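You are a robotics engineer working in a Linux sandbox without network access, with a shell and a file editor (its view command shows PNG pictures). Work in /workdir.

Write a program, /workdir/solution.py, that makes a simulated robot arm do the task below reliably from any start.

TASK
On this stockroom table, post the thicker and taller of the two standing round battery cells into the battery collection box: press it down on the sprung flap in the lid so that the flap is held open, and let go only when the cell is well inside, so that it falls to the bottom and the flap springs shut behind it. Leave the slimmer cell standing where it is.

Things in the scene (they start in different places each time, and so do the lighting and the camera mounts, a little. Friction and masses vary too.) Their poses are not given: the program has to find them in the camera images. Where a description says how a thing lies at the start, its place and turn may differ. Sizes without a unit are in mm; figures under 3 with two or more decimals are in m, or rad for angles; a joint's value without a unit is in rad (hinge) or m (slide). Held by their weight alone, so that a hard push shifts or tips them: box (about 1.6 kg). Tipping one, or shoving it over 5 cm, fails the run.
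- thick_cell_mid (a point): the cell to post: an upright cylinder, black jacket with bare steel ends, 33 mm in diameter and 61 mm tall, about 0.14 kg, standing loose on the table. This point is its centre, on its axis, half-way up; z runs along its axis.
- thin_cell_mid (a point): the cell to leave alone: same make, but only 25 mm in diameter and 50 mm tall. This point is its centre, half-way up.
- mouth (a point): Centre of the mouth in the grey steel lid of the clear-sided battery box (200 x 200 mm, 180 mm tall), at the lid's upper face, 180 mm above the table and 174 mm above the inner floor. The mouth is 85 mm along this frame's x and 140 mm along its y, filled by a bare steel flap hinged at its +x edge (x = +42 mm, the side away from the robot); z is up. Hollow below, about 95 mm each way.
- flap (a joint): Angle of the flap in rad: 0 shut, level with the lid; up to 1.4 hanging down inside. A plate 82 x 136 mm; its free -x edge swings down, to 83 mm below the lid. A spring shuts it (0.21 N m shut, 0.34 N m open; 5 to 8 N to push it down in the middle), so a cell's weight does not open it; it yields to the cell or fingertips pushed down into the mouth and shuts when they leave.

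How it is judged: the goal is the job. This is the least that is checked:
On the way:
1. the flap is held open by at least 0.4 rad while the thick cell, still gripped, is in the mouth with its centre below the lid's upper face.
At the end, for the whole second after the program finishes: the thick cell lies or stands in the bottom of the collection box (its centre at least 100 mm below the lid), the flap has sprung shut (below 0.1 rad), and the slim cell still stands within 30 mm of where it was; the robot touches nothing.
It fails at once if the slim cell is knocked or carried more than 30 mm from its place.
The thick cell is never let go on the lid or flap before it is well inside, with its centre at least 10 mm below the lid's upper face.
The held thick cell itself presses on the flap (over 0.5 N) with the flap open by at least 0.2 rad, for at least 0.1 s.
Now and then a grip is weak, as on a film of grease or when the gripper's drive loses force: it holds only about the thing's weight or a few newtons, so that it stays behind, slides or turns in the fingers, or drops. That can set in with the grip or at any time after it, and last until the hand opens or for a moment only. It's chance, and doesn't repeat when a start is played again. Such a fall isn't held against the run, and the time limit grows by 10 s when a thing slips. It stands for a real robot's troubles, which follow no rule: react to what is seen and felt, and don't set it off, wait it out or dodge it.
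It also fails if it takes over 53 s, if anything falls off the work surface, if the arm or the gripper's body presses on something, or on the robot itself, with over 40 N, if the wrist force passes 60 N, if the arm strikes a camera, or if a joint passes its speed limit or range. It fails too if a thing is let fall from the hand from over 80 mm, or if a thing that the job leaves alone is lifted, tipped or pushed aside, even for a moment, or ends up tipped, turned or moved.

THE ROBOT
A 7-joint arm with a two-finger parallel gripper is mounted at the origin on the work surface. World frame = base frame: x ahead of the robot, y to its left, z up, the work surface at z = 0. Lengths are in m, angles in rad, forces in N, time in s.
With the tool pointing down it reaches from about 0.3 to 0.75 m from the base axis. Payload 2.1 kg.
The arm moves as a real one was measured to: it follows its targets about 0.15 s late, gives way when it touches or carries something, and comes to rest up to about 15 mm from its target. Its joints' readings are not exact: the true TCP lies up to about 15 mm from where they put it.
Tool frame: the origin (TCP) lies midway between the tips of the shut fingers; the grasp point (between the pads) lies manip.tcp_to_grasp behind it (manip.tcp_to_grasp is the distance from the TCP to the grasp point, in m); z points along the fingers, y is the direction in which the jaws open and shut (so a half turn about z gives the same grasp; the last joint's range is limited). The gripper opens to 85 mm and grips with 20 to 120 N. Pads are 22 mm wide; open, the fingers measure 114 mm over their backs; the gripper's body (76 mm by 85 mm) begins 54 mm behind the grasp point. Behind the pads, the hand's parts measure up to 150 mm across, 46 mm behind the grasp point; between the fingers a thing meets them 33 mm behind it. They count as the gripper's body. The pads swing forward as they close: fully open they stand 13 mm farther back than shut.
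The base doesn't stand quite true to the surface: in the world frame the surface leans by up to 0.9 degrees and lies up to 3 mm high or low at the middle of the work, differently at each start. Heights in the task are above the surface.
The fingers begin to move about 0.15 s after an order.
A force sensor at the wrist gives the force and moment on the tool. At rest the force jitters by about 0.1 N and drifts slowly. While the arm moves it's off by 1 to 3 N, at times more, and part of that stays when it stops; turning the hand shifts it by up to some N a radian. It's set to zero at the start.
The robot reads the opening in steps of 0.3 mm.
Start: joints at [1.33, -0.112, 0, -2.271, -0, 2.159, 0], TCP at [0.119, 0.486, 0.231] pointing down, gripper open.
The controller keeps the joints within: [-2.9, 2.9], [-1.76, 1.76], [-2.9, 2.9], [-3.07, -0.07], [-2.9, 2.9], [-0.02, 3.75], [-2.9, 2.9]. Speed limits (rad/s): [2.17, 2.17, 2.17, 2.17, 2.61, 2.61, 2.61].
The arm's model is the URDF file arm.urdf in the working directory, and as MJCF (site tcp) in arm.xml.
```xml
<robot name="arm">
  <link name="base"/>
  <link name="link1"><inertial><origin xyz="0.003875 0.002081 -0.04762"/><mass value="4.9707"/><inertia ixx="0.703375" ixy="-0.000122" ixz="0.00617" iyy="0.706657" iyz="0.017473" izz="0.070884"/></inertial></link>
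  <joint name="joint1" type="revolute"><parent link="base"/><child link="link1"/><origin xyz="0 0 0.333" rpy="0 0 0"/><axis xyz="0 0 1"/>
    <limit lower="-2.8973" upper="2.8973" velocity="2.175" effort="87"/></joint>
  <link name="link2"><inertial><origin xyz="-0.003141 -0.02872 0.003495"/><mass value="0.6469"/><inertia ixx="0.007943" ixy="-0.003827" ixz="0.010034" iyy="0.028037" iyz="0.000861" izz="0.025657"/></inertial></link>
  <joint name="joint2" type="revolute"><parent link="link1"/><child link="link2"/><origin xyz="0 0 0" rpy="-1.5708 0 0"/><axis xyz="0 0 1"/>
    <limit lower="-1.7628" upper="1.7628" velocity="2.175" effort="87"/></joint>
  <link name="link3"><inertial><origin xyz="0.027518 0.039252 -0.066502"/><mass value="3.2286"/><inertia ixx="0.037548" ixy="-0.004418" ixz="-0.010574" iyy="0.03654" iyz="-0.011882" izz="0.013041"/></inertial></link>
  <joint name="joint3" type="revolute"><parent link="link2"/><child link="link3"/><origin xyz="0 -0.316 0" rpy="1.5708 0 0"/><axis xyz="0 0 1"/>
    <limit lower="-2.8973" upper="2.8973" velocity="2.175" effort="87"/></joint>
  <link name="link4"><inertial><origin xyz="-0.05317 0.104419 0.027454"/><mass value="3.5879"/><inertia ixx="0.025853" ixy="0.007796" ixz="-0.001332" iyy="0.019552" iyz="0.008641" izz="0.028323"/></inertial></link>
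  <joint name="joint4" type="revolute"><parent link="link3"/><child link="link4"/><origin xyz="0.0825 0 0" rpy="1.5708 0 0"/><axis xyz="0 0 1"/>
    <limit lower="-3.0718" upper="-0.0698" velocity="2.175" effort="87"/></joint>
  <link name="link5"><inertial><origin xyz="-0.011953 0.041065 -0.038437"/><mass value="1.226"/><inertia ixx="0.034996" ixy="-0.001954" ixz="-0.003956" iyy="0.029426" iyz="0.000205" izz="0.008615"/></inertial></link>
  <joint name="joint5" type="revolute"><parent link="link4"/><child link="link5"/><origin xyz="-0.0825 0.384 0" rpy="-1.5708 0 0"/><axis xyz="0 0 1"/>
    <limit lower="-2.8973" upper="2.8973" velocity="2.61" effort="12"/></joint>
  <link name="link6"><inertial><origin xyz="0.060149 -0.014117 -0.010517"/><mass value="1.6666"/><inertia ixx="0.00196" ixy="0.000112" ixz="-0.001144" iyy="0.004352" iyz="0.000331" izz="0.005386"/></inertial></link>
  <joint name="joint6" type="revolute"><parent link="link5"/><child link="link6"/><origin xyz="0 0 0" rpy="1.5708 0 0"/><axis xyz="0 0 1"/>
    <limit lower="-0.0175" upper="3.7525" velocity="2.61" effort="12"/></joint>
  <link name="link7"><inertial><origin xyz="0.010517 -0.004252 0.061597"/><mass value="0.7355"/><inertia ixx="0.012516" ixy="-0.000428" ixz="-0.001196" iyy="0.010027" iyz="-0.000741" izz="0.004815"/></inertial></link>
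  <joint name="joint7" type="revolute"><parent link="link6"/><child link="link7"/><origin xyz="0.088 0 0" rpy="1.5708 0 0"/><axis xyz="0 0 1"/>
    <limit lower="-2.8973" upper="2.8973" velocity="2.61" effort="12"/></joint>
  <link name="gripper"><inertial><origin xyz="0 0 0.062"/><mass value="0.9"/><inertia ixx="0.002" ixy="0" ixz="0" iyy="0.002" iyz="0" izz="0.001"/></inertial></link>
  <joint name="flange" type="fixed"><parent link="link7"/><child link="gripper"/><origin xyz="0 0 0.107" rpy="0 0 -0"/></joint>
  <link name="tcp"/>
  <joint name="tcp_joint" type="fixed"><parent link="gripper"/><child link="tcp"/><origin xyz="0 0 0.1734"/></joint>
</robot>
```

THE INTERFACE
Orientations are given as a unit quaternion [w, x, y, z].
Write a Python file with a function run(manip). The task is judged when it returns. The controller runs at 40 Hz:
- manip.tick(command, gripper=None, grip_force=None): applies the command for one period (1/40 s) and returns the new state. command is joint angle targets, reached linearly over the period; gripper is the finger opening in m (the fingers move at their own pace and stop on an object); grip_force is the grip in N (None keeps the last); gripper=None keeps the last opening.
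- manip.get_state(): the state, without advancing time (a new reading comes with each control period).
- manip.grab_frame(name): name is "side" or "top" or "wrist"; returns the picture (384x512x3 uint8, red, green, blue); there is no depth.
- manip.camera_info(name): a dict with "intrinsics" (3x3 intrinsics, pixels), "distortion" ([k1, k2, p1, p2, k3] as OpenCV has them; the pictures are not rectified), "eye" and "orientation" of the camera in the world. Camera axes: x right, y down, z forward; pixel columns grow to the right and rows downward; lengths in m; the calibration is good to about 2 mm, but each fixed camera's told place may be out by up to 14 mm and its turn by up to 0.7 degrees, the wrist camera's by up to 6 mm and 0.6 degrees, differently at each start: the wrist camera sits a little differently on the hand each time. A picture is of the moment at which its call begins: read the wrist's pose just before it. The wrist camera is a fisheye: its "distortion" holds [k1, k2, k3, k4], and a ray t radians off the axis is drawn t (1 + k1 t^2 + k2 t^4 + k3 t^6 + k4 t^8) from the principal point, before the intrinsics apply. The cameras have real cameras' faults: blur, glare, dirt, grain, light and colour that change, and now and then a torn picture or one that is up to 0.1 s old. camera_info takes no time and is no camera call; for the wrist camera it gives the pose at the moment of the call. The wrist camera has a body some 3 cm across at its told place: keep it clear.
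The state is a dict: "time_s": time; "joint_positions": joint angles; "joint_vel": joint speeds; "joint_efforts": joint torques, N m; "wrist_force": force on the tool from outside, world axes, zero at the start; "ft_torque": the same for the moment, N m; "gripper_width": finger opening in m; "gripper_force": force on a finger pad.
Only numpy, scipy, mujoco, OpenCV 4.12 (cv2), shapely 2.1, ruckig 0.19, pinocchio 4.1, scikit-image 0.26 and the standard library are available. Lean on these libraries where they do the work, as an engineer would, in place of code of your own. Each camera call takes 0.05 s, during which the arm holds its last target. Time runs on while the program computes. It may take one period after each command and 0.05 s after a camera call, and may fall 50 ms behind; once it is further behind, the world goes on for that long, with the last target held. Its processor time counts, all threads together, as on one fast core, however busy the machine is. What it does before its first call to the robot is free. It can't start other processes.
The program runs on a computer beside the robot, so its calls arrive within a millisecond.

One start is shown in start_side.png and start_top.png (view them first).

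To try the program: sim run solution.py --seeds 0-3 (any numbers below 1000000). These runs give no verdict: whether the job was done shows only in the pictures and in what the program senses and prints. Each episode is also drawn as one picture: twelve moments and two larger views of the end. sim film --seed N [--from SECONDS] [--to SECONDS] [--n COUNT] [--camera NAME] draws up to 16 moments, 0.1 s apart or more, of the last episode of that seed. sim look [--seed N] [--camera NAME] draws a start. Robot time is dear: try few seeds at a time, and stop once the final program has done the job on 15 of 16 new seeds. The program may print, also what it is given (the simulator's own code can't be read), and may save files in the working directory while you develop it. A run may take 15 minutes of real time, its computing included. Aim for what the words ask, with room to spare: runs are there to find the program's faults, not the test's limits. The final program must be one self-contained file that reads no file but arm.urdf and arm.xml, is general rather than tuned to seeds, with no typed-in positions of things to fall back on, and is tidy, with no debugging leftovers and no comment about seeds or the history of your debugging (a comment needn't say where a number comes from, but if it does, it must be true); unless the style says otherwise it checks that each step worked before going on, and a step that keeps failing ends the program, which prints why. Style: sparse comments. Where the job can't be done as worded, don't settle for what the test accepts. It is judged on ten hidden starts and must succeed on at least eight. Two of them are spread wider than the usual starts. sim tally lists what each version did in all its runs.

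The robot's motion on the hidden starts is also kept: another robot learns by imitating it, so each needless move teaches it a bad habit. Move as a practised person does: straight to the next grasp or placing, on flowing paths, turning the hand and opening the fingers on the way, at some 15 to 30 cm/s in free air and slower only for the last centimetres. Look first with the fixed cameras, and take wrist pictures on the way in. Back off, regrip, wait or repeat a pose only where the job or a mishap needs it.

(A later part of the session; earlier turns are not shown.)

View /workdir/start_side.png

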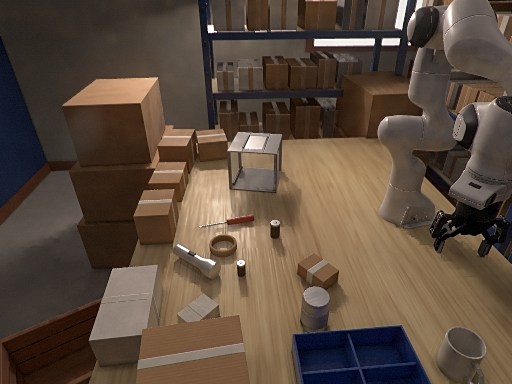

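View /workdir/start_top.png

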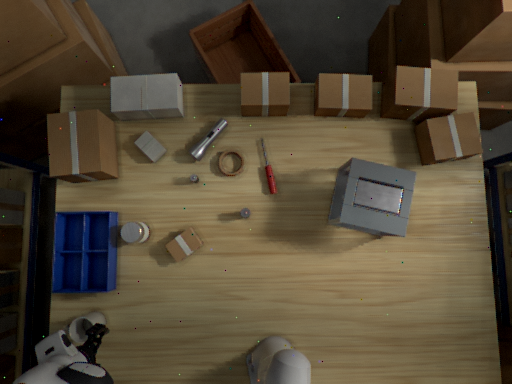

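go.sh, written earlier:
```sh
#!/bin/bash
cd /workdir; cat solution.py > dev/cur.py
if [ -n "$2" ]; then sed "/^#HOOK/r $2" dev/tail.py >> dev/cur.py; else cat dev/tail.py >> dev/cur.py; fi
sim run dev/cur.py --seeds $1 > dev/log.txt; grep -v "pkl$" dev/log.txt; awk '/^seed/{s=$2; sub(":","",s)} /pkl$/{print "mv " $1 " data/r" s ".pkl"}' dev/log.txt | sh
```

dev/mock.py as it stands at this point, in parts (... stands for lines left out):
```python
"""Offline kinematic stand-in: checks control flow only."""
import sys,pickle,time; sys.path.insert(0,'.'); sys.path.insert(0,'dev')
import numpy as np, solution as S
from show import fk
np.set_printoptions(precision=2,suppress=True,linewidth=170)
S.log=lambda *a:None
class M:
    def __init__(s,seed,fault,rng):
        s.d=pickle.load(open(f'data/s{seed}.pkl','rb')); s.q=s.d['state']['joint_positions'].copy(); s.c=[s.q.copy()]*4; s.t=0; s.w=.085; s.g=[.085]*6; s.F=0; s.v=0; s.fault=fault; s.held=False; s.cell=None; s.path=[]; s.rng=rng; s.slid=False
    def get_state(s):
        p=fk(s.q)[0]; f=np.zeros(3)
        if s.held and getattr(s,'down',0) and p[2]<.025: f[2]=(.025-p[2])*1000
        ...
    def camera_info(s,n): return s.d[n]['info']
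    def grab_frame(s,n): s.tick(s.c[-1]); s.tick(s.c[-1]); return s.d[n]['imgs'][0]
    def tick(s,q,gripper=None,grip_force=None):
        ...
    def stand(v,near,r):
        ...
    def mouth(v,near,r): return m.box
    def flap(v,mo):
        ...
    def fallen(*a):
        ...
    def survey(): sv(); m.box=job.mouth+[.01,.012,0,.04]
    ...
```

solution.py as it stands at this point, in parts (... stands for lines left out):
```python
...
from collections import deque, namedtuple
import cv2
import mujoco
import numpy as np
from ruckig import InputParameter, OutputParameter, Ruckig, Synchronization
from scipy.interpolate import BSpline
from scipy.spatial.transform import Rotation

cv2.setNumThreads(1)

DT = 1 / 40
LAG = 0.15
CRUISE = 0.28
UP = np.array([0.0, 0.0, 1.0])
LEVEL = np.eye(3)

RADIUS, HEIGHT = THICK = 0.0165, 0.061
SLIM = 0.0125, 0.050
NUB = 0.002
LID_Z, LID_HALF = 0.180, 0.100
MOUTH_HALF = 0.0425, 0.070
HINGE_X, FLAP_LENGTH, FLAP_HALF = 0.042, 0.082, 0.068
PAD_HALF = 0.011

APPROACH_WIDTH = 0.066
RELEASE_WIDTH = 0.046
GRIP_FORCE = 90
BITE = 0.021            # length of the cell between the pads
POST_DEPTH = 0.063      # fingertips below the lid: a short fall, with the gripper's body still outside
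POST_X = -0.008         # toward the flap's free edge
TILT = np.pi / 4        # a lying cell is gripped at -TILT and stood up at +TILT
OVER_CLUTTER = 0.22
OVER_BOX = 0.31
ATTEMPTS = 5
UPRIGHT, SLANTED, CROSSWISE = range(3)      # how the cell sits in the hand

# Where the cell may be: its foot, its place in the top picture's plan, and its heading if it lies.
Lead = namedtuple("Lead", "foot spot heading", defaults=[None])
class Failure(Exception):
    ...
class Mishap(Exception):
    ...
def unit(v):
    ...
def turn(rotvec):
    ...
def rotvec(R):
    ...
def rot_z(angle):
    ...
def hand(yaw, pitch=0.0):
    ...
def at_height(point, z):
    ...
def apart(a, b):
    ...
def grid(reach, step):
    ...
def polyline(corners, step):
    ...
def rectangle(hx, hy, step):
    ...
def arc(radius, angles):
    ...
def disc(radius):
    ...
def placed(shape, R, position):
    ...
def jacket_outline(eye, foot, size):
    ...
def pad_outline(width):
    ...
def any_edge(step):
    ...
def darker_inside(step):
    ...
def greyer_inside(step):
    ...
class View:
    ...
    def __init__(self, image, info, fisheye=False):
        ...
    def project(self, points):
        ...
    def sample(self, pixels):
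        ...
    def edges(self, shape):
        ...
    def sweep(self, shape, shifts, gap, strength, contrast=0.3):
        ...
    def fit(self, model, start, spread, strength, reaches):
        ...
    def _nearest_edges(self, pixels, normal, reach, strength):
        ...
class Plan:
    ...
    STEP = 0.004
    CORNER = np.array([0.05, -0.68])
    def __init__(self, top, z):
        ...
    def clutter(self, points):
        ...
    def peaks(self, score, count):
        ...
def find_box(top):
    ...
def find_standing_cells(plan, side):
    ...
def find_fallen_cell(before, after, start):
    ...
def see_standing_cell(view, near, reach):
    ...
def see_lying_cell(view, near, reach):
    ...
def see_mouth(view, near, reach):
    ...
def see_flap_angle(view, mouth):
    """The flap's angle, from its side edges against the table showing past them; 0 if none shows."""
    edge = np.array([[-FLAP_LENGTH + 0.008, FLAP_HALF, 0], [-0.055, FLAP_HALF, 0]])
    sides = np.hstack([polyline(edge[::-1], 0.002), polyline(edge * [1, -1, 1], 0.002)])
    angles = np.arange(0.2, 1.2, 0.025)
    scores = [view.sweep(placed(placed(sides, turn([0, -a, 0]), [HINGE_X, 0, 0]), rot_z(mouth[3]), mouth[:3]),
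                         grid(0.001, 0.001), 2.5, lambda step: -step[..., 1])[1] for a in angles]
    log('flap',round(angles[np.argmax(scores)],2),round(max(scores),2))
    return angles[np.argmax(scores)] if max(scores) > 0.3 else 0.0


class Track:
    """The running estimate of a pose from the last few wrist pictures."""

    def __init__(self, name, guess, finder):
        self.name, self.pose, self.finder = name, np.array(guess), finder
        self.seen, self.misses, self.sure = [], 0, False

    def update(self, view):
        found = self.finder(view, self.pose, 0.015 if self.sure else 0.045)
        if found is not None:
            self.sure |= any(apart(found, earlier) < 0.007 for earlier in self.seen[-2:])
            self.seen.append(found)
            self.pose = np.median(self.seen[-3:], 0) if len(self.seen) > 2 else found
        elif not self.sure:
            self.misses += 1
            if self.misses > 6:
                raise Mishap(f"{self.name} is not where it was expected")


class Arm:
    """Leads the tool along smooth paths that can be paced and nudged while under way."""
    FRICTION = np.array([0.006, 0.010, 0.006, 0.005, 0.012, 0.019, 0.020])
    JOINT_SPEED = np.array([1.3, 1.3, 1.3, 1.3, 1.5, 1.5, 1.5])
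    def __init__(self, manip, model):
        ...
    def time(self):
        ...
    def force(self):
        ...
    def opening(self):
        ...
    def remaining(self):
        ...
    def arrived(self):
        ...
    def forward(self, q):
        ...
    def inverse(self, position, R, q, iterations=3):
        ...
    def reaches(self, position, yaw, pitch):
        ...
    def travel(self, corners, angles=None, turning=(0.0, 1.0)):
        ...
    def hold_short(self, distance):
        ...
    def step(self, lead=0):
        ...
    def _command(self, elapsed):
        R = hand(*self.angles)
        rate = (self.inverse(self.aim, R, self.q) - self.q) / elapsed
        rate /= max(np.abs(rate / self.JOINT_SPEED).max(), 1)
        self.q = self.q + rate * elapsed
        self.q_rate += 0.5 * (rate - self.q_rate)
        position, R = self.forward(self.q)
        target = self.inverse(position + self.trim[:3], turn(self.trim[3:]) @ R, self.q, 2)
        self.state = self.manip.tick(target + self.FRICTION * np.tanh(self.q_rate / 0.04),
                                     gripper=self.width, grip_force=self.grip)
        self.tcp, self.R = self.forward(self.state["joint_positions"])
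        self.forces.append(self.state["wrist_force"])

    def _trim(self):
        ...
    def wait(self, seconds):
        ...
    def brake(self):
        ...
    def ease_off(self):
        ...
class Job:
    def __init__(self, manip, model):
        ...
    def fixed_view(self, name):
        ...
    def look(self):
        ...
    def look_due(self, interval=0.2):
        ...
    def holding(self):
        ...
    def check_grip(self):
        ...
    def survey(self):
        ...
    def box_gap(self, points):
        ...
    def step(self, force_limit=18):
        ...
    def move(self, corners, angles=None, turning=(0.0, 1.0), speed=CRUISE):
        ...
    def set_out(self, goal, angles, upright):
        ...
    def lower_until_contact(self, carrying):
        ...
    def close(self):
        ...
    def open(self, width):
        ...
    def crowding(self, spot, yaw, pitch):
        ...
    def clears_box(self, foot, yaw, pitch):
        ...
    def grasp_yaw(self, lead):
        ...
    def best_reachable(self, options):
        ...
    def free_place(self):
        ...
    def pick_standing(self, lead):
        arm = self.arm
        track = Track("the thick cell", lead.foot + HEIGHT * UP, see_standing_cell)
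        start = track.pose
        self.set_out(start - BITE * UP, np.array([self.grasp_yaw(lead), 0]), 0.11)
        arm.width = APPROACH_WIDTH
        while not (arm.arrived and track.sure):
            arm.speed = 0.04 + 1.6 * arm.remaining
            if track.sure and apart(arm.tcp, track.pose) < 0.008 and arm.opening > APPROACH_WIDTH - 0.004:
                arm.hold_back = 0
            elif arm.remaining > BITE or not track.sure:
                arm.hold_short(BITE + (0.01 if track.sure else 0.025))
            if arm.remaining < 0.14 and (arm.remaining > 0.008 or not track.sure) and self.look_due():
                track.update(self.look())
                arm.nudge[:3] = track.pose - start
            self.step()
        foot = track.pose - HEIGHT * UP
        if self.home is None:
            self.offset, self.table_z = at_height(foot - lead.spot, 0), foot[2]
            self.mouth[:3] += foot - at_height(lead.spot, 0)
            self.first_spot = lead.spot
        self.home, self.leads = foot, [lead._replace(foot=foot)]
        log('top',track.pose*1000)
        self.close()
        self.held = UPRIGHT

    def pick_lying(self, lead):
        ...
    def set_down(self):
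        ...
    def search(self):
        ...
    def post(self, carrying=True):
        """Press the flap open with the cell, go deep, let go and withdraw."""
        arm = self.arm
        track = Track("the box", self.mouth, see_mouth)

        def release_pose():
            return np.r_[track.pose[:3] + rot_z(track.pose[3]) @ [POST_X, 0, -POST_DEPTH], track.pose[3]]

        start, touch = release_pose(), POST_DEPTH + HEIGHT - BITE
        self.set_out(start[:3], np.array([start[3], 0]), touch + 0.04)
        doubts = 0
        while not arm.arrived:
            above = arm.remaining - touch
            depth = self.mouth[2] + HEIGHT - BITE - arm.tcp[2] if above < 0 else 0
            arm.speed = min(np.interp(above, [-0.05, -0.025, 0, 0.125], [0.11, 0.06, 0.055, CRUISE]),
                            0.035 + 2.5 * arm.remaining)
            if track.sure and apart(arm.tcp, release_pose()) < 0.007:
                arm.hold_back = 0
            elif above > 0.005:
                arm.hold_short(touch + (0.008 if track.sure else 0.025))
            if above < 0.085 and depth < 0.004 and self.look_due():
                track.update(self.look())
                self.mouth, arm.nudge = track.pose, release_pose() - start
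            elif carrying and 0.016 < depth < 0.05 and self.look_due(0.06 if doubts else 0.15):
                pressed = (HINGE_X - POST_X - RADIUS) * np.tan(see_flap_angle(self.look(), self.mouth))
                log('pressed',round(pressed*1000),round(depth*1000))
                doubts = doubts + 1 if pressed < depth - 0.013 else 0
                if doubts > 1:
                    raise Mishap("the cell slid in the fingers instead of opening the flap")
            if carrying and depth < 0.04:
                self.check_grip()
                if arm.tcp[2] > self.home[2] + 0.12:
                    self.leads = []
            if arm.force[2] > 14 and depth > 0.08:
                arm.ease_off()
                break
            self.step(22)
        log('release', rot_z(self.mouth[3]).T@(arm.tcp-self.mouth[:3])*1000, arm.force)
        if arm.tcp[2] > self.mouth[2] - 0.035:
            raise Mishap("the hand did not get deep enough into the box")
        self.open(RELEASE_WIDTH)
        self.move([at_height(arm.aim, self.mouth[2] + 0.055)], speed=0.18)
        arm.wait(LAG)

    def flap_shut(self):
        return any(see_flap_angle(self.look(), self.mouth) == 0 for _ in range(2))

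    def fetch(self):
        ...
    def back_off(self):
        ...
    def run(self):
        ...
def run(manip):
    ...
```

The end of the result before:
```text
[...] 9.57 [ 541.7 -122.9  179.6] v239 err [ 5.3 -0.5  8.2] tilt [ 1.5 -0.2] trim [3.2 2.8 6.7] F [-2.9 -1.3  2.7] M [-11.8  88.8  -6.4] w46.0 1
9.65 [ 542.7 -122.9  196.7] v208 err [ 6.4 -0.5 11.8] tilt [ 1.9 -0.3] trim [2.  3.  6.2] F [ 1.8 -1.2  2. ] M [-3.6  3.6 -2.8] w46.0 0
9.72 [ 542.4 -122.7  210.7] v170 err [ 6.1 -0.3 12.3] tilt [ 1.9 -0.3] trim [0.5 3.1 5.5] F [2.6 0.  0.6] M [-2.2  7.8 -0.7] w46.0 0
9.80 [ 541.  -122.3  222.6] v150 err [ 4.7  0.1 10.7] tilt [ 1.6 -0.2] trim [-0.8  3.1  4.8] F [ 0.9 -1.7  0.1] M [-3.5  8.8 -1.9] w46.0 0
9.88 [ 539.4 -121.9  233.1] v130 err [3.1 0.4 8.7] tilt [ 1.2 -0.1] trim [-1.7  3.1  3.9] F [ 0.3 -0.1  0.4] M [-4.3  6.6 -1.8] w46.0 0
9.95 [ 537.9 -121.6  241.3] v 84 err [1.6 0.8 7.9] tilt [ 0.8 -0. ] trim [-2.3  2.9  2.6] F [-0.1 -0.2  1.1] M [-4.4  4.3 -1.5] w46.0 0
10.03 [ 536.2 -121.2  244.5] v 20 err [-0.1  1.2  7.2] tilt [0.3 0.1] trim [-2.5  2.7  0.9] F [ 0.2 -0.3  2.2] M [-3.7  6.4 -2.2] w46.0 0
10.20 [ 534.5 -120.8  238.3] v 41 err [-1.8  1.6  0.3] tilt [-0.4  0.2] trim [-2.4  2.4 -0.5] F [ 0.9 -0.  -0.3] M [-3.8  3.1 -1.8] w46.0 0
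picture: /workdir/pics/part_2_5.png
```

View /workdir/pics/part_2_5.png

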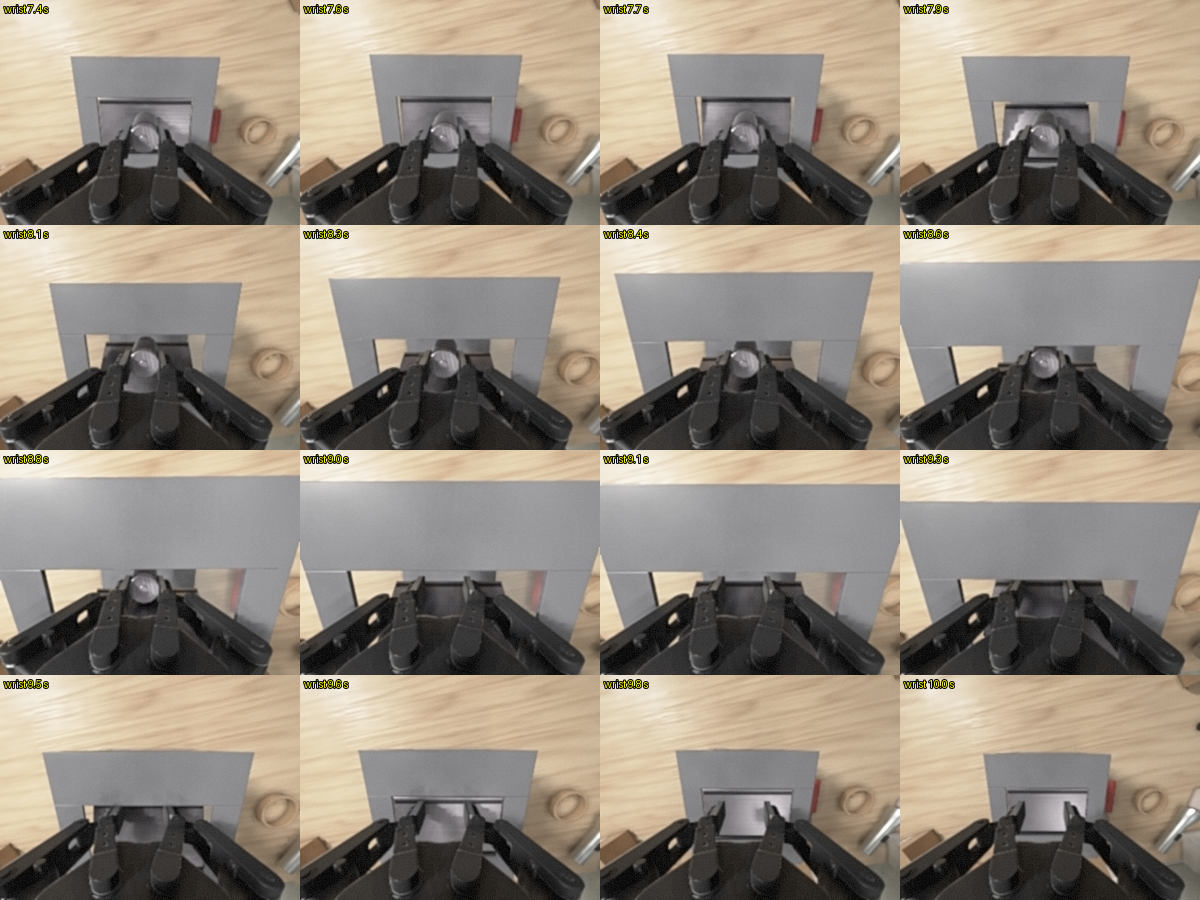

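```bash
cd /workdir; cat > dev/id3.py <<'E'
import pickle,numpy as np,sys,mujoco
from scipy.ndimage import gaussian_filter1d as g
from scipy.optimize import least_squares
np.set_printoptions(precision=3,suppress=True,linewidth=170)
m=mujoco.MjModel.from_xml_path('arm.xml');D=mujoco.MjData(m)
Q=[];V=[];A=[];Y=[];JJ=[]
for f,end in (('f3',9),('f4',9),('f5',9),('f6',9),('r3',7.4),('r4',7.1),('r5',7.3),('r6',7.6),('r7',6.7)):
    d=pickle.load(open(f'data/{f}.pkl','rb')); L=d['log']
    t=np.array([l[0]['time_s'] for l in L]); q=np.array([l[0]['joint_positions'] for l in L]); c=np.array([l[2 if f[0]=='f' else 1] for l in L])
    T=np.arange(t[0],min(end,t[-1]),.0125)
    tt=np.c_[t-.025,t].ravel()+np.tile([1e-6,0],len(t)); cc=np.stack([np.vstack([c[:1],c[:-1]]),c],1).reshape(-1,7)
    I=lambda t,x:g(np.array([np.interp(T,t,a) for a in x.T]).T,4,axis=0)
    q=I(t,q);c=I(tt,cc);v=np.gradient(q,T,axis=0);a=np.gradient(v,T,axis=0)
    Q.append(q);V.append(v);A.append(a);Y.append(c-q)
Q,V,A,Y=[np.vstack(x) for x in(Q,V,A,Y)]
S=np.tanh(V/.01)
for J in ([1,3,5],[0,6]):
  mk=(np.abs(V[:,J])>.02).all(1); print(J,mk.sum())
  for name,cols in (('diag',0),('full',1)):
    for j in J:
        K=J if cols else [j]
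        X=np.c_[V[mk][:,K],A[mk][:,K],S[mk][:,K],np.ones(mk.sum())];x=np.linalg.lstsq(X,Y[mk,j],rcond=None)[0]
        print(name,j,x,(X@x-Y[mk,j]).std().round(4))
E
python3 dev/id3.py
```

```text
[1, 3, 5] 2247
diag 1 [ 0.155  0.022  0.009 -0.004] 0.0119
diag 3 [ 0.21   0.011  0.004 -0.   ] 0.0115
diag 5 [ 0.141  0.012  0.029 -0.012] 0.011
full 1 [ 0.109  0.076  0.044  0.022 -0.     0.001  0.011  0.006 -0.    -0.008] 0.005
full 3 [ 0.009  0.177  0.021  0.006  0.016  0.003  0.009  0.01  -0.011  0.002] 0.0042
full 5 [-0.016 -0.011  0.144  0.003 -0.009  0.007 -0.001 -0.007  0.028 -0.008] 0.0052
[0, 6] 2652
diag 0 [0.145 0.01  0.017 0.007] 0.0046
diag 6 [0.174 0.012 0.025 0.02 ] 0.0094
full 0 [ 0.143  0.002  0.01  -0.     0.021 -0.001  0.011] 0.0046
full 6 [-0.045  0.189 -0.     0.013 -0.133  0.018 -0.132] 0.0062
```

```bash
cd /workdir; cat >> dev/id3.py <<'E'
Js=[];Ms=[]
for q in Q:
    D.qpos[:]=q;mujoco.mj_forward(m,D);J=np.zeros((6,7));mujoco.mj_jacSite(m,D,J[:3],J[3:],0);Js.append(J)
    M=np.zeros((7,7))
    for i in range(7): mujoco.mj_mulM(m,D,M[i],np.eye(7)[i])
    Ms.append(M)
Js=np.array(Js);Ms=np.array(Ms);mk=(np.abs(V[:,[1,3,5]])>.02).all(1)
mk[np.arange(len(mk))%2==0]=False
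def model(x,back):
    J=Js[mk].copy(); z=-np.array([0,0,1.])
    J[:,:3]+=np.cross(J[:,3:].swapaxes(1,2),-back*z).swapaxes(1,2)
    P=J[:,:3].swapaxes(1,2)@J[:,:3];W=J[:,3:].swapaxes(1,2)@J[:,3:]
    K=np.diag([40,30,50,25,35,25,10.])+x[0]*P+x[1]*W;Dm=np.diag([4,6,5,5,3,2,1.])*x[4]+x[2]*P+x[3]*W
    f=np.array([x[5],x[6],0,x[7],0,x[8],x[9]])
    tau=(Dm@V[mk][...,None])[...,0]+(Ms[mk]@A[mk][...,None])[...,0]+f*S[mk]
    return np.linalg.solve(K,tau[...,None])[...,0]+x[10]*V[mk]+np.array([0,x[11],0,x[12],0,x[13],0])
for back in (0,.1734):
    def res(x):
        e=model(x,back)-Y[mk]; e[:,0]*=np.abs(V[mk,0])>.02;e[:,6]*=np.abs(V[mk,6])>.02; return e[:,[0,1,3,5,6]].ravel()
    r=least_squares(res,[400,15,37,2,1,.5,.5,.5,.5,.3,0,0,0,0],x_scale='jac'); print(back,r.x,r.fun.reshape(-1,5).std(0).round(4))
E
python3 dev/id3.py | tail -2
```

```text
0 [289.46    3.334  -3.264   0.681   0.43    0.851   0.885   0.508   0.924   0.215   0.113  -0.008   0.002  -0.007] [0.004 0.006 0.006 0.008 0.01 ]
0.1734 [314.013   4.361   1.645   0.799   0.598   0.937   0.795   0.762   0.734   0.24    0.096  -0.008   0.     -0.007] [0.004 0.005 0.006 0.009 0.011]
```

```bash
cd /workdir; python3 - <<'E'
s=open('solution.py').read()
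def rep(a,b):
    global s
    assert s.count(a)==1,a
    s=s.replace(a,b)
rep('''    FRICTION = np.array([0.006, 0.010, 0.006, 0.005, 0.012, 0.019, 0.020])
''','''    # Target offsets that make up for friction (rad) and for uneven lag (s), fitted to recorded moves.
    FRICTION = np.diag([0.007, 0.010, 0.006, 0.009, 0.012, 0.023, 0.020])
    FRICTION[[1, 3, 3, 5], [3, 1, 5, 3]] = 0.005, 0.008, -0.009, -0.006
    DRAG = np.diag([0, 0, 0, 0.006, 0, 0, 0.02])
    DRAG[[1, 3], [3, 1]] = 0.03
''')
rep('''        self.state = self.manip.tick(target + self.FRICTION * np.tanh(self.q_rate / 0.04),
                                     gripper=self.width, grip_force=self.grip)
''','''        target += self.FRICTION @ np.tanh(self.q_rate / 0.04) + self.DRAG @ self.q_rate
        self.state = self.manip.tick(target, gripper=self.width, grip_force=self.grip)
''')
rep("LAG = 0.15","LAG = 0.14")
rep("POST_X = -0.008         # toward the flap's free edge\n","POST_X = -0.003\n# The pads stick to the flap, so they leave along its arc: pulled straight up, they would shove the box.\nWAY_OUT = np.array([[-0.021, 0, -0.047], [-0.025, 0, -0.020], [-0.025, 0, 0.050]])\n")
rep("""        self.move([at_height(arm.aim, self.mouth[2] + 0.055)], speed=0.18)
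        arm.wait(LAG)

    def flap_shut(self):
        return any(see_flap_angle(self.look(), self.mouth) == 0 for _ in range(2))
""","""        self.move(self.mouth[:3] + WAY_OUT @ rot_z(self.mouth[3]).T, speed=0.15)

    def flap_shut(self):
        for _ in range(3):
            view = self.look()
            mouth = see_mouth(view, self.mouth, 0.03)
            if mouth is not None:
                log('BOX MOVED',rot_z(mouth[3]).T@(mouth-self.mouth)[:3]*1000)
                self.mouth = mouth
            if see_flap_angle(view, self.mouth) == 0:
                return True
        return False
""")
rep("""            if track.sure and apart(arm.tcp, release_pose()) < 0.007:
                arm.hold_back = 0
            elif above > 0.005:
                arm.hold_short(touch + (0.008 if track.sure else 0.025))
""","""            if track.sure and apart(arm.tcp, release_pose()) < 0.007 + 0.4 * max(above - 0.01, 0):
                arm.hold_back = 0
            elif above > 0.005:
                arm.hold_short(touch + 0.01)
""")
rep("""            if track.sure and apart(arm.tcp, track.pose) < 0.008 and arm.opening > APPROACH_WIDTH - 0.004:
                arm.hold_back = 0
            elif arm.remaining > BITE or not track.sure:
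                arm.hold_short(BITE + (0.01 if track.sure else 0.025))
""","""            lined_up = apart(arm.tcp, track.pose) < 0.008 + 0.3 * max(arm.remaining - BITE - 0.01, 0)
            if track.sure and lined_up and arm.opening > APPROACH_WIDTH - 0.004:
                arm.hold_back = 0
            elif arm.remaining > BITE or not track.sure:
                arm.hold_short(BITE + (0.01 if track.sure else 0.025))
""")
open('solution.py','w').write(s)
E
cat >> dev/mock.py <<'E'
    if m.v>.7:
        C=np.array(m.c[4:]); d=np.abs(np.diff(C,axis=0)); i,j=np.unravel_index(d.argmax(),d.shape); print('   fast at',round(i*.025,2),'joint',j,C[i-4:i+3,j],C[i],P[i])
E
sed -i 's/^S.log=lambda \*a:None/S.log=lambda *a:None/' dev/mock.py; python3 dev/mock.py 9 11 | cut -c1-200
```

```bash
cd /workdir; dev/go.sh 8-10 | cut -c1-170 | grep -v Lead;  python3 dev/show.py 9 0 12 4 | cut -c1-150
```

```text
9 None t=9.7 v=0.28 zmin=0.040 ['The thick cell is in the box and the flap has sh']
9 stay t=12.3 v=0.28 zmin=0.040 ['Mishap: the cell slipped out of the fingers', 'The thick cell is in the box and the flap has sh']
9 drop t=30.9 v=0.69 zmin=0.013 ['Mishap: the cell slipped out of the fingers', 'The thick cell is in the box and the flap has sh']
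9 slide t=20.3 v=0.34 zmin=0.014 ['Mishap: the cell slid in the fingers instead of ', 'The thick cell is in the box and the flap has sh']
9 lid t=41.3 v=1.14 zmin=0.010 ['Mishap: the cell slipped out of the fingers', 'The thick cell is in the box and the flap has sh']
   fast at 28.02 joint 6 [-0.42 -0.49 -0.56 -0.64 -0.72 -0.8  -0.87] [-0.78 -0.2  -0.   -2.72  0.55  2.93 -0.72] [ 0.34 -0.36  0.18]
10 None t=9.6 v=0.28 zmin=0.040 ['The thick cell is in the box and the flap has sh']
10 stay t=12.6 v=0.48 zmin=0.040 ['Mishap: the cell slipped out of the fingers', 'The thick cell is in the box and the flap has sh']
10 drop t=30.3 v=1.00 zmin=0.013 ['Mishap: the cell slipped out of the fingers', 'The thick cell is in the box and the flap has sh']
   fast at 16.82 joint 6 [-0.7  -0.76 -0.82 -0.89 -0.96 -1.02 -1.09] [ 0.2  -0.48 -0.   -2.82  0.62  2.73 -0.96] [0.44 0.11 0.22]
10 slide t=20.2 v=0.49 zmin=0.014 ['Mishap: the cell slid in the fingers instead of ', 'The thick cell is in the box and the flap has sh']
10 lid t=40.5 v=0.70 zmin=0.009 ['Mishap: the cell slipped out of the fingers', 'The thick cell is in the box and the flap has sh']
```

```text
seed 8: ran (11.63 s, 0.46 s of it while the program computed)
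  peaks (forces smoothed over 0.04 s; joint_speed as a share of its limit): {'wrist_N': 10.3, 'joint_speed': 0.28}
  printed:
    2.88 cell [551.19 216.83  92.29] 0.86 0.75
    3.11 cell [560.93 216.63  71.2 ] 0.92 0.88
    3.33 cell [559.87 216.11  70.64] 0.91 1.0
    3.58 cell [560.91 216.91  66.53] 0.89 1.0
    3.83 cell [562.84 217.01  62.49] 0.88 1.0
    4.08 cell [562.16 217.26  63.35] 0.86 1.0
    4.23 top [562.16 217.01  65.35]
    4.63 grasp [561.11 216.7   43.68] 0.030987999999999998 64.23645973205566
    6.76 lid [ 649.52 -110.29  190.6   243.93   -1.15    1.07] 0.78 0.76
    7.01 lid [ 650.57 -116.46  187.45  243.41   -1.54    2.05] 0.89 1.0
    7.26 lid [ 650.87 -116.95  185.73  244.56    0.87   -5.07] 0.89 1.0
    7.51 lid [ 650.13 -116.65  186.29  242.97    0.12   -5.86] 0.88 0.95
    7.76 lid [ 650.06 -116.56  186.1   244.76   -0.77   -5.84] 0.89 1.0
    8.11 flap 0.57 0.73
    8.11 pressed 18 18
    8.28 flap 0.87 0.59
    8.28 pressed 34 40
    8.88 release [ -3.74  -0.53 -65.51] [-3.79  0.38 -1.41]
    10.28 lid [ 657.38 -115.52  186.14  249.79   -0.46    0.79] 0.82 0.74
    10.28 BOX MOVED [ 7.31 -0.7   0.04]
    10.28 flap 0.2 0.12
    The thick cell is in the box and the flap has shut.
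    mount [ 2.91 -0.21 -1.91  2.82 -0.3  -2.05  2.44 -0.31 -1.93]
seed 9: ran (11.53 s, 0.48 s of it while the program computed)
  peaks (forces smoothed over 0.04 s; joint_speed as a share of its limit): {'wrist_N': 8.36, 'joint_speed': 0.35}
  printed:
    2.36 cell [406.49 271.33  62.37] 0.78 0.96
    2.58 cell [408.21 269.02  60.04] 0.91 0.98
    2.83 cell [408.33 269.56  59.56] 0.9 0.98
    3.08 cell [407.99 270.09  59.45] 0.9 1.0
    3.46 top [408.21 269.56  61.56]
    3.86 grasp [407.81 268.61  38.65] 0.030987999999999998 70.35866975784302
    6.68 lid [ 526.52 -296.32  191.02  241.34   -2.8     4.87] 0.89 0.92
    6.91 lid [ 526.7  -298.05  191.81  240.34   -0.22   -4.01] 0.92 0.97
    7.13 lid [ 526.64 -299.6   188.35  240.83   -3.38    1.13] 0.93 0.96
    7.38 lid [ 526.93 -299.12  187.97  240.3     0.6    -0.96] 0.94 1.0
    7.63 lid [ 526.71 -298.79  188.35  242.21   -5.21    0.62] 0.93 1.0
    8.06 flap 0.42 0.78
    8.06 pressed 13 18
    8.23 flap 0.77 0.75
    8.23 pressed 28 37
    8.78 release [ -5.08  -0.17 -64.27] [-4.61 -0.94 -1.41]
    10.18 lid [ 532.38 -300.64  188.11  266.06   -2.1     7.87] 0.91 0.82
    10.18 BOX MOVED [ 5.08 -2.96 -0.24]
    10.18 flap 0.2 0.12
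    The thick cell is in the box and the flap has shut.
    mount [ 1.19 -4.67 -2.19  1.83 -4.93 -1.89  2.19 -4.68 -2.52]
seed 10: ran (11.4 s, 0.4 s of it while the program computed)
  peaks (forces smoothed over 0.04 s; joint_speed as a share of its limit): {'wrist_N': 7.91, 'joint_speed': 0.28}
  printed:
    2.45 cell [472.07 277.25  83.14] 0.89 0.87
    2.67 cell [477.66 277.49  69.26] 0.85 1.0
    2.90 cell [479.38 278.17  62.99] 0.93 1.0
    3.15 cell [479.05 278.34  62.17] 0.93 1.0
    3.40 cell [478.16 279.    62.44] 0.93 0.95
    3.55 top [479.05 278.34  64.44]
    3.95 grasp [480.42 278.57  43.33] 0.030987999999999998 70.24700403213501
    6.50 lid [ 635.7  -194.83  189.15 -310.18   -0.88   -1.07] 0.81 0.72
    6.72 lid [ 639.25 -198.92  188.54 -322.92    0.55    0.94] 0.9 0.99
    6.95 lid [ 639.06 -200.3   186.26 -322.78    0.78    1.77] 0.92 1.0
    7.20 lid [ 638.64 -199.69  184.93 -322.41   -1.68   -6.22] 0.93 0.99
    7.45 lid [ 638.36 -199.75  186.07 -322.55   -2.12   -6.21] 0.92 0.99
    7.88 flap 0.47 0.8
    7.88 pressed 15 17
    8.07 flap 0.77 0.76
    8.07 pressed 28 37
    8.65 release [ -4.49  -1.34 -65.31] [-3.56  1.35 -0.34]
    10.05 lid [ 644.57 -201.73  185.38 -307.88    0.6     1.83] 0.91 0.75
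    10.05 BOX MOVED [ 6.25 -0.08 -0.69]
    10.05 flap 0.2 0.14
    The thick cell is in the box and the flap has shut.
    mount [4.88 1.49 1.74 5.38 1.44 1.91 5.08 1.48 1.46]
seed 8 drawn, picture: /workdir/pics/film_35_8.png
seed 9 drawn, picture: /workdir/pics/film_35_9.png
seed 10 drawn, picture: /workdir/pics/film_35_10.png
3 run
0.33 [119.2 485.4 229.7] v  4 err [ 0. -0. -0.] tilt [-0.  -0.2] trim [0. 0. 0.] F [-0.   0.1 -0. ] M [ 0.7  0.3 -0.2] w85.3 0
0.96 [118.8 483.8 228. ] v  0 err [-0.7 -1.4 -1.8] tilt [-0.1 -0.4] trim [0.2 0.3 0.4] F [-0.2  0.  -0.3] M [ 2.  -0.6 -0.1] w85.3 0
1.06 [119.8 483.2 227.7] v 36 err [-0.4 -1.5 -2.1] tilt [-0.1 -0.4] trim [0.4 0.7 0.9] F [-1.3  0.4  0.4] M [ 9.1  9.4 -0.6] w79.8 0
1.16 [126.1 479.  225.9] v125 err [-0.4 -1.4 -3.6] tilt [-0.2 -0.6] trim [0.6 1.1 1.7] F [-1.3  0.1 -1.1] M [ 9.7 16.6  0.5] w66.8 0
1.26 [141.  469.8 224.1] v226 err [ 0.8 -1.  -4.8] tilt [-0.3 -0.8] trim [0.8 1.3 2.9] F [-2.5  0.4 -0.7] M [13.5 15.7  0.7] w66.0 0
1.36 [163.8 455.7 223.5] v300 err [ 3.2 -0.9 -4.5] tilt [-0.3 -0.7] trim [0.8 1.3 4.4] F [ 0.9 -0.4 -1. ] M [9.  6.7 2.3] w66.0 0
1.46 [189.7 438.4 224.1] v313 err [ 6.3 -2.2 -2.6] tilt [-0.3 -0.4] trim [0.5 1.  5.5] F [ 0.5  1.8 -1.1] M [ 1.4 -4.1  1.3] w66.0 0
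1.56 [214.3 420.5 224.8] v290 err [ 7.9 -4.1 -0.2] tilt [-0.2 -0. ] trim [0.  0.7 5.8] F [ 1.  -1.6 -0.8] M [-2.3 -4.4  2. ] w66.0 0
1.66 [236.4 403.5 224.5] v269 err [ 7.1 -5.1  1.5] tilt [-0.   0.3] trim [-0.3  0.7  5.5] F [-1.5 -1.8  1. ] M [-6.1  0.4  0.2] w66.0 0
1.76 [258.  388.1 222.5] v266 err [ 5.8 -4.6  2. ] tilt [0.1 0.6] trim [-0.5  1.   4.7] F [ 0.5 -1.9 -0.5] M [-5.3  4.9  0.5] w66.0 0
1.86 [280.4 373.4 220. ] v273 err [ 5.4 -3.4  2.5] tilt [0.3 0.7] trim [-0.8  1.2  3.9] F [ 0.1 -1.7  1. ] M [-3.8  6.3 -0.1] w66.0 0
1.96 [303.3 358.1 216.8] v279 err [ 5.5 -2.9  3. ] tilt [0.5 0.8] trim [-1.1  1.3  2.8] F [ 1.  -1.1  0.3] M [-2.3  3.1  0.7] w66.0 0
2.06 [325.5 341.9 211.7] v278 err [ 5.  -3.2  2.4] tilt [0.5 0.8] trim [-1.5  1.3  1.7] F [0.1 0.1 0.5] M [-5.5  4.7  0.7] w66.0 0
2.16 [347.4 326.2 205.5] v271 err [ 4.4 -3.2  1.9] tilt [0.6 0.7] trim [-1.9  1.5  0.7] F [-0.   0.9  0.3] M [-6.2  3.9 -0.4] w66.0 0
2.26 [368.7 311.7 197.9] v268 err [ 3.6 -2.3  1.8] tilt [0.5 0.6] trim [-2.3  1.8 -0.2] F [ 0.4 -0.4  1.3] M [-5.   5.9 -0.5] w66.0 0
2.41 [399.8 291.2 180.6] v279 err [ 3.6 -1.1  2.2] tilt [0.6 0.5] trim [-2.9  2.1 -1.1] F [2.6 0.2 2. ] M [-8.  -8.5 -0.4] w66.0 0
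2.51 [413.1 280.6 161.5] v246 err [ 3.3 -2.1  5.5] tilt [0.4 0.3] trim [-3.7  2.4 -1.5] F [ 2.8 -3.   1.4] M [-20.  -23.1  -1.2] w66.0 0
2.66 [409.2 276.  124.7] v231 err [ 1.6 -1.2 -3.3] tilt [-0.5 -0.4] trim [-4.5  3.3 -1.8] F [ 0.8 -0.8 -1.1] M [-5.6  7.6  0.2] w66.0 0
2.76 [404.9 274.6 107.1] v141 err [-1.9  2.7 -6.8] tilt [-0.7 -0.5] trim [-4.6  2.8 -1.4] F [-0.4 -0.4 -0.5] M [-1.2  8.8  0.9] w66.0 0
2.91 [405.2 273.1  89.1] v113 err [-3.   4.1 -2.4] tilt [-0.3 -0.3] trim [-3.7  1.6 -0.9] F [ 0.4  1.  -0.5] M [-4.   3.  -0.8] w66.0 0
3.01 [405.  273.   78.4] v104 err [-3.2  3.8 -1.3] tilt [-0.2 -0.2] trim [-2.8  0.4 -1. ] F [-0.4 -0.4 -0.6] M [-2.   5.7  1.3] w66.0 0
3.16 [405.5 272.5  63.3] v 91 err [-2.7  2.9 -2.6] tilt [-0.2 -0.2] trim [-1.9 -0.6 -0.7] F [-0.5 -0.4 -1.2] M [-2.3  5.2  0.9] w66.0 0
3.26 [406.4 271.7  55.1] v 78 err [-1.8  2.1 -2.7] tilt [-0.1 -0.2] trim [-1.2 -1.4 -0.4] F [-0.  -0.1 -0.4] M [-0.2  3.4  0.8] w66.0 0
3.36 [407.1 270.4  47.9] v 65 err [-1.1  0.9 -2.7] tilt [-0.1 -0.2] trim [-0.7 -1.9  0.2] F [-1.1 -1.2  1. ] M [-1.7  4.3  1.1] w66.0 0
3.46 [407.7 269.3  42.7] v 42 err [-0.5 -0.2 -3.8] tilt [-0.1 -0.2] trim [-0.5 -2.   1. ] F [-0.7 -0.9 -0.9] M [-2.7  3.4  0.6] w66.0 0
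3.56 [408.1 268.8  39.3] v 26 err [-0.1 -0.7 -2.5] tilt [-0.1 -0.2] trim [-0.4 -1.9  1.9] F [-0.1 -0.5 -1. ] M [-0.4  0.6  0.7] w66.0 0
3.66 [407.6 268.4  38.3] v  0 err [-0.6 -1.1 -2.3] tilt [-0.2 -0.3] trim [-0.3 -1.6  2.6] F [0.1 0.2 0.2] M [1.9 0.9 0.5] w60.2 0
3.76 [407.6 268.4  38.3] v  0 err [-0.6 -1.1 -2.2] tilt [-0.2 -0.3] trim [-0.1 -1.3  3.3] F [-0.6 -0.6 -0.3] M [-4.3  6.8  0.5] w45.5 0
3.86 [407.8 268.6  38.7] v 23 err [-0.4 -0.9 -1.9] tilt [-0.2 -0.3] trim [ 0.1 -0.9  4. ] F [-1.7 -3.4  8.6] M [-75.5  61.9  -0.1] w31.0 70
3.96 [408.5 269.   39.9] v  1 err [ 0.3 -0.6 -0.7] tilt [-0.  -0.2] trim [ 0.1 -0.7  4.3] F [-0.1 -0.3 -1.8] M [ 0.6  2.2 -0.7] w30.5 89
4.06 [408.5 268.9  39.9] v  4 err [ 0.3 -0.6 -0.8] tilt [-0.  -0.2] trim [ 0.  -0.5  4.5] F [-0.3 -0.4 -1.9] M [-3.4  3.3 -0.2] w30.5 89
4.16 [408.9 269.3  41.6] v 36 err [ 0.7 -0.3 -2.9] tilt [ 0.1 -0.1] trim [-0.1 -0.4  4.7] F [ 0.1 -0.4 -2.3] M [ 0.7 -0.1  0.1] w30.5 89
4.26 [408.5 268.8  48.5] v111 err [ 0.3 -0.5 -8.2] tilt [-0.  -0.2] trim [-0.3 -0.2  5. ] F [-0.1  0.1 -3.6] M [0.8 3.1 0.7] w30.5 89
4.36 [408.3 266.4  64.7] v218 err [ -0.2  -1.7 -13.2] tilt [-0.3 -0.3] trim [-0.4  0.3  5.5] F [-0.8  0.3 -3.9] M [2.  5.5 0.6] w30.5 89
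4.46 [409.7 262.5  91.2] v309 err [  0.5  -2.6 -13.6] tilt [-0.3 -0.3] trim [-0.5  1.5  6.1] F [ 1.3  1.8 -2.8] M [1.5 3.4 1.6] w30.5 90
4.56 [411.8 257.5 123.7] v336 err [ 1.6 -2.3 -8.6] tilt [-0.2 -0.1] trim [-0.9  3.   6.8] F [-0.2  1.3 -0.6] M [ 3.4 -0.9  0.3] w30.5 90
4.66 [412.9 250.6 155.7] v315 err [ 1.  -1.4 -3.4] tilt [0. 0.] trim [-1.5  4.1  7.4] F [ 0.2  0.1 -1.4] M [ 5.3  1.2 -0.5] w30.5 90
4.76 [413.5 241.  184.2] v289 err [-0.7 -0.5 -0.7] tilt [0.1 0.2] trim [-1.6  4.6  7.7] F [ 0.9 -1.7 -1.2] M [6.2 5.9 1.3] w30.5 90
4.86 [415.3 227.8 209.3] v282 err [-1.7 -0.1  0.1] tilt [0.2 0.2] trim [-1.3  4.7  7.7] F [-1.1  0.2 -2. ] M [6.4 7.1 1.3] w30.5 90
4.96 [419.1 210.9 231.9] v287 err [-1.4 -0.2  0.6] tilt [0.2 0.2] trim [-0.8  4.7  7.7] F [-1.1  0.9 -1.2] M [5.9 5.8 1.4] w30.5 90
5.06 [424.3 190.8 252.1] v291 err [-0.5 -0.7  1.3] tilt [0.2 0.3] trim [-0.4  4.7  7.5] F [ 0.1  0.6 -1.5] M [2.9 4.5 0.4] w30.5 90
5.16 [429.8 168.2 269.6] v290 err [ 0.4 -1.3  2.2] tilt [0.2 0.3] trim [-0.3  4.6  7.3] F [-0.5 -1.1 -0.7] M [0.7 3.8 1.2] w30.5 90
5.26 [435.3 143.7 283.7] v285 err [ 0.8 -1.7  3. ] tilt [0.3 0.3] trim [-0.4  4.4  6.8] F [-0.4 -1.6 -2.2] M [-0.7  3.4 -0.1] w30.5 90
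5.36 [440.7 118.  294.6] v282 err [ 0.8 -2.   3.4] tilt [0.3 0.3] trim [-0.5  4.3  6. ] F [ 1.4  0.3 -1.1] M [-1.7  6.   1.4] w30.5 90
5.46 [446.2  91.5 302.4] v280 err [ 0.8 -2.1  3.5] tilt [0.3 0.3] trim [-0.5  4.1  5.2] F [ 0.8 -0.6 -1.1] M [-4.6  7.4  0.6] w30.5 90
5.56 [452.7  64.7 307.8] v281 err [ 1.6 -2.1  3.4] tilt [0.4 0.3] trim [-0.7  4.1  4.3] F [ 0.2 -0.2 -1.5] M [-4.3  6.   0.3] w30.5 90
5.66 [459.1  37.6 311.2] v281 err [ 2.2 -2.1  3.3] tilt [0.6 0.3] trim [-1.1  4.   3.3] F [-1.5 -1.3 -1.4] M [-4.6  7.2  0.4] w30.5 90
5.76 [465.1  10.2 312.1] v279 err [ 2.4 -2.1  2.4] tilt [0.7 0.3] trim [-1.6  3.9  2.4] F [ 0.1 -1.3 -0.6] M [-5.5  5.1 -0.9] w30.5 90
5.86 [470.  -17.2 310.5] v278 err [ 1.5 -2.2  0.5] tilt [0.5 0.2] trim [-2.1  3.9  1.9] F [ 0.7 -0.  -2.9] M [-6.7  7.2  1.2] w30.5 90
5.96 [474.8 -44.5 308.5] v278 err [ 0.5 -2.1 -1.3] tilt [0.3 0.2] trim [-2.3  3.9  1.9] F [ 0.6 -0.1 -2.1] M [-7.   8.1  0.6] w30.5 90
6.06 [480.2 -71.8 307.3] v279 err [ 0.1 -2.  -2. ] tilt [0.2 0.2] trim [-2.3  4.   2.4] F [ 1.4 -0.6 -2.4] M [-6.2  7.2  0.8] w30.5 90
6.16 [486.1 -99.2 306.7] v279 err [ 0.1 -2.  -1.7] tilt [0.2 0.1] trim [-2.2  4.   3. ] F [ 0.8 -0.9 -2.6] M [-6.1  6.6  0.3] w30.5 90
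6.26 [ 491.8 -126.5  306.1] v279 err [ 0.1 -2.  -1. ] tilt [0.2 0.1] trim [-2.1  4.1  3.4] F [ 0.2  0.5 -1.3] M [-6.1  6.5  0.9] w30.5 90
6.36 [ 497.4 -153.8  304.7] v278 err [-0.1 -1.9 -0.5] tilt [0.2 0. ] trim [-2.1  4.1  3.5] F [-0.7  1.1 -2. ] M [-7.7  7.8  0.6] w30.5 90
6.46 [ 502.7 -181.   302.1] v278 err [-0.5 -1.8 -0.5] tilt [0.2 0. ] trim [-1.9  4.2  3.6] F [ 0.2 -0.5 -1.6] M [-6.1  6.5  1.5] w30.5 90
6.56 [ 507.8 -208.   298.1] v277 err [-1.2 -1.7 -0.9] tilt [ 0. -0.] trim [-1.5  4.3  3.7] F [ 0.6  2.  -1.5] M [-7.7  6.3  1.4] w30.5 90
6.71 [ 515.2 -246.7  288.2] v256 err [-2.1 -1.4 -2.2] tilt [-0.2  0. ] trim [-1.   4.4  4. ] F [ 0.4 -0.3 -1.6] M [-7.   5.4  0.5] w30.5 90
6.81 [ 519.3 -266.6  279.2] v183 err [-2.4 -0.3 -2.8] tilt [-0.4  0.1] trim [-0.3  4.4  4.5] F [-0.1 -1.1 -1.6] M [-24.    3.1   1. ] w30.5 90
6.96 [ 523.  -285.2  267.2] v126 err [-0.2 -0.5 -5.1] tilt [-0.6  0.2] trim [0.3 4.2 5.4] F [-0.3 -1.6 -1.4] M [-19.4   0.9   0.2] w30.5 90
7.06 [ 523.5 -293.5  260.4] v 92 err [-0.2  0.4 -2.5] tilt [-0.7  0.2] trim [0.3 3.8 6.1] F [-0.  -1.  -1.9] M [-16.5  -0.3   0.7] w30.5 90
7.21 [ 524.2 -298.1  250.3] v 73 err [ 0.4  0.6 -0.1] tilt [-0.6  0.2] trim [0.4 3.6 6.4] F [ 0.  -1.7 -1.8] M [-17.6   5.6   1.2] w30.5 90
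7.31 [ 525.3 -296.2  242.5] v 89 err [1.6 2.6 1. ] tilt [-0.6  0.2] trim [0.1 3.3 6.1] F [-0.7 -1.2 -1.3] M [-6.   3.5  1.3] w30.5 90
7.46 [ 525.  -294.3  229.5] v 69 err [ 1.3  4.5 -0.3] tilt [-0.5  0.1] trim [-0.4  2.2  5.9] F [-0.9 -0.3 -2.3] M [-10.1  10.    1.7] w30.5 90
7.56 [ 524.6 -294.9  224.5] v 42 err [ 0.8  4.  -2.1] tilt [-0.4  0.1] trim [-0.7  0.8  6.1] F [-1.1  0.1 -1.7] M [-1.7  6.8  1.7] w30.5 90
7.71 [ 524.8 -298.1  220.4] v 15 err [1.  1.8 3.9] tilt [ 0.  -0.2] trim [-0.9 -0.1  6.1] F [-1.3  0.8  4.9] M [25.4 28.7  0.9] w30.5 90
7.81 [ 524.8 -298.5  218.9] v 24 err [1.1 1.3 8.2] tilt [ 0.2 -0.2] trim [-1.2 -0.6  4.6] F [-1.1  0.7  6.6] M [37.  26.7  4.1] w30.5 90
7.91 [ 524.9 -298.6  215.3] v 49 err [ 1.1  1.2 10.4] tilt [ 0.4 -0.4] trim [-1.5 -1.   2.7] F [-1.2  0.3  7.6] M [23.6 12.1  2.5] w30.5 91
8.01 [ 524.3 -299.3  208.7] v 87 err [0.5 0.6 9.9] tilt [ 0.4 -0.4] trim [-1.9 -1.3  0.6] F [-1.7 -0.8  8.1] M [-7.7 51.8  2.2] w30.5 91
8.16 [ 519.7 -300.8  191.5] v134 err [-4.1 -0.9  6.3] tilt [-0.2 -0.1] trim [-1.3 -1.2 -0.5] F [-3.2 -1.4  4.6] M [-28.4 109.6   3.3] w30.5 91
8.31 [ 517.9 -301.2  171.7] v128 err [-5.9 -1.3 -2.1] tilt [-0.6  0.2] trim [ 0.2 -0.9 -0.9] F [-3.4 -1.2  2.3] M [-28.  110.4   5.7] w30.5 91
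8.41 [ 518.4 -301.4  159.5] v118 err [-5.4 -1.6 -3.3] tilt [-0.7  0.2] trim [ 1.9 -0.4 -0.7] F [-4.5 -1.   0.4] M [-30.  111.6   4.2] w30.5 90
8.51 [ 519.6 -301.5  148. ] v113 err [-4.2 -1.7 -3.9] tilt [-0.6  0.2] trim [ 3.4  0.1 -0.2] F [-4.2 -1.2  1.5] M [-33.  105.8   4.6] w30.5 90
8.61 [ 520.5 -301.   137.1] v104 err [-3.3 -1.2 -5.6] tilt [-0.6  0.2] trim [4.6 0.5 0.6] F [-4.9 -1.1 -1.5] M [-37.6 121.1   5.1] w30.5 90
8.71 [ 521.  -300.5  128.2] v 71 err [-2.8 -0.7 -7.2] tilt [-0.6  0.2] trim [5.5 0.8 1.9] F [-4.7 -0.8 -1.5] M [-35.2 119.2   5.4] w30.5 90
8.81 [ 522.1 -300.5  123.2] v 34 err [-1.7 -0.7 -7.1] tilt [-0.5  0.1] trim [6.2 1.  3.7] F [-4.  -1.3 -1.3] M [-32.4 117.2   4.7] w30.5 90
8.91 [ 522.9 -300.4  121.5] v  2 err [-0.9 -0.6 -4.5] tilt [-0.4  0.1] trim [6.6 1.2 5.5] F [-3.6 -1.8 -1.9] M [-51.2 113.8   4.1] w30.5 90
9.01 [ 523.9 -300.2  122.1] v 26 err [ 0.1 -0.3 -3.2] tilt [-0.3  0.1] trim [6.9 1.4 6.7] F [-6.2  2.6 -0.9] M [ 85.6 153.9  -9.8] w40.1 2
9.11 [ 525.  -299.3  123.6] v 20 err [ 1.2  0.5 -1.7] tilt [-0.1  0. ] trim [6.7 1.3 7.5] F [-6.2 -1.6 -0.2] M [-20.8 147.9  -4.6] w46.0 2
9.21 [ 525.4 -299.6  125.3] v 21 err [ 1.6  0.2 -0.1] tilt [ 0.  -0.1] trim [6.3 1.2 7.8] F [-5.7 -0.8  0.1] M [-16.5 153.9   0.4] w46.0 2
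9.31 [ 524.4 -300.5  128.1] v 52 err [ 1.5 -0.5  2. ] tilt [ 0.2 -0.2] trim [5.8 1.2 7.6] F [-4.6 -0.1 -0.3] M [  5.  121.   -3.4] w46.0 2
9.41 [ 518.6 -302.4  133.9] v114 err [ 1.  -1.1  2.4] tilt [ 0.1 -0.2] trim [5.3 1.4 7.1] F [-3.7  1.   0.4] M [31.3 95.5 -4.2] w46.0 2
9.51 [ 510.3 -304.7  144.5] v154 err [ 1.2 -1.3  2.1] tilt [ 0.1 -0.1] trim [4.8 1.7 6.7] F [-4.6 -0.2  0.3] M [17.8 93.9 -2.9] w46.0 2
9.61 [ 505.2 -306.   158.8] v135 err [ 1.  -1.3  2.4] tilt [ 0.2 -0.1] trim [4.5 2.1 6.5] F [-2.3 -0.4 -2.3] M [2.5 9.9 2. ] w46.0 4
9.71 [ 505.  -305.3  172.2] v140 err [ 1.8 -0.5  0.9] tilt [ 0.5 -0.3] trim [4.1 2.4 6.3] F [-0.7 -1.1 -0.9] M [-12.4  26.8  -0.9] w46.0 3
9.81 [ 504.7 -305.   187.6] v166 err [ 1.9 -0.1  1.2] tilt [ 0.7 -0.4] trim [3.5 2.5 6.2] F [-0.5 -1.8 -0.4] M [ 0.5  5.4 -2.7] w46.0 0
9.91 [ 504.9 -304.4  204. ] v158 err [2.3 0.6 2.7] tilt [ 0.7 -0.4] trim [2.9 2.4 6.1] F [ 0.5 -0.9  0.9] M [-2.2  7.9  1.4] w46.0 0
10.01 [ 504.4 -304.   219.3] v146 err [1.9 1.1 2.9] tilt [ 0.6 -0.3] trim [2.2 2.2 5.8] F [-0.6  0.3 -1.2] M [-6.  10.6  0.2] w46.0 0
10.11 [ 504.2 -303.8  233.1] v124 err [1.7 1.3 3. ] tilt [ 0.5 -0.3] trim [1.7 1.8 5.4] F [-1.  -1.   0.3] M [-3.9  8.6  0.4] w46.0 0
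```

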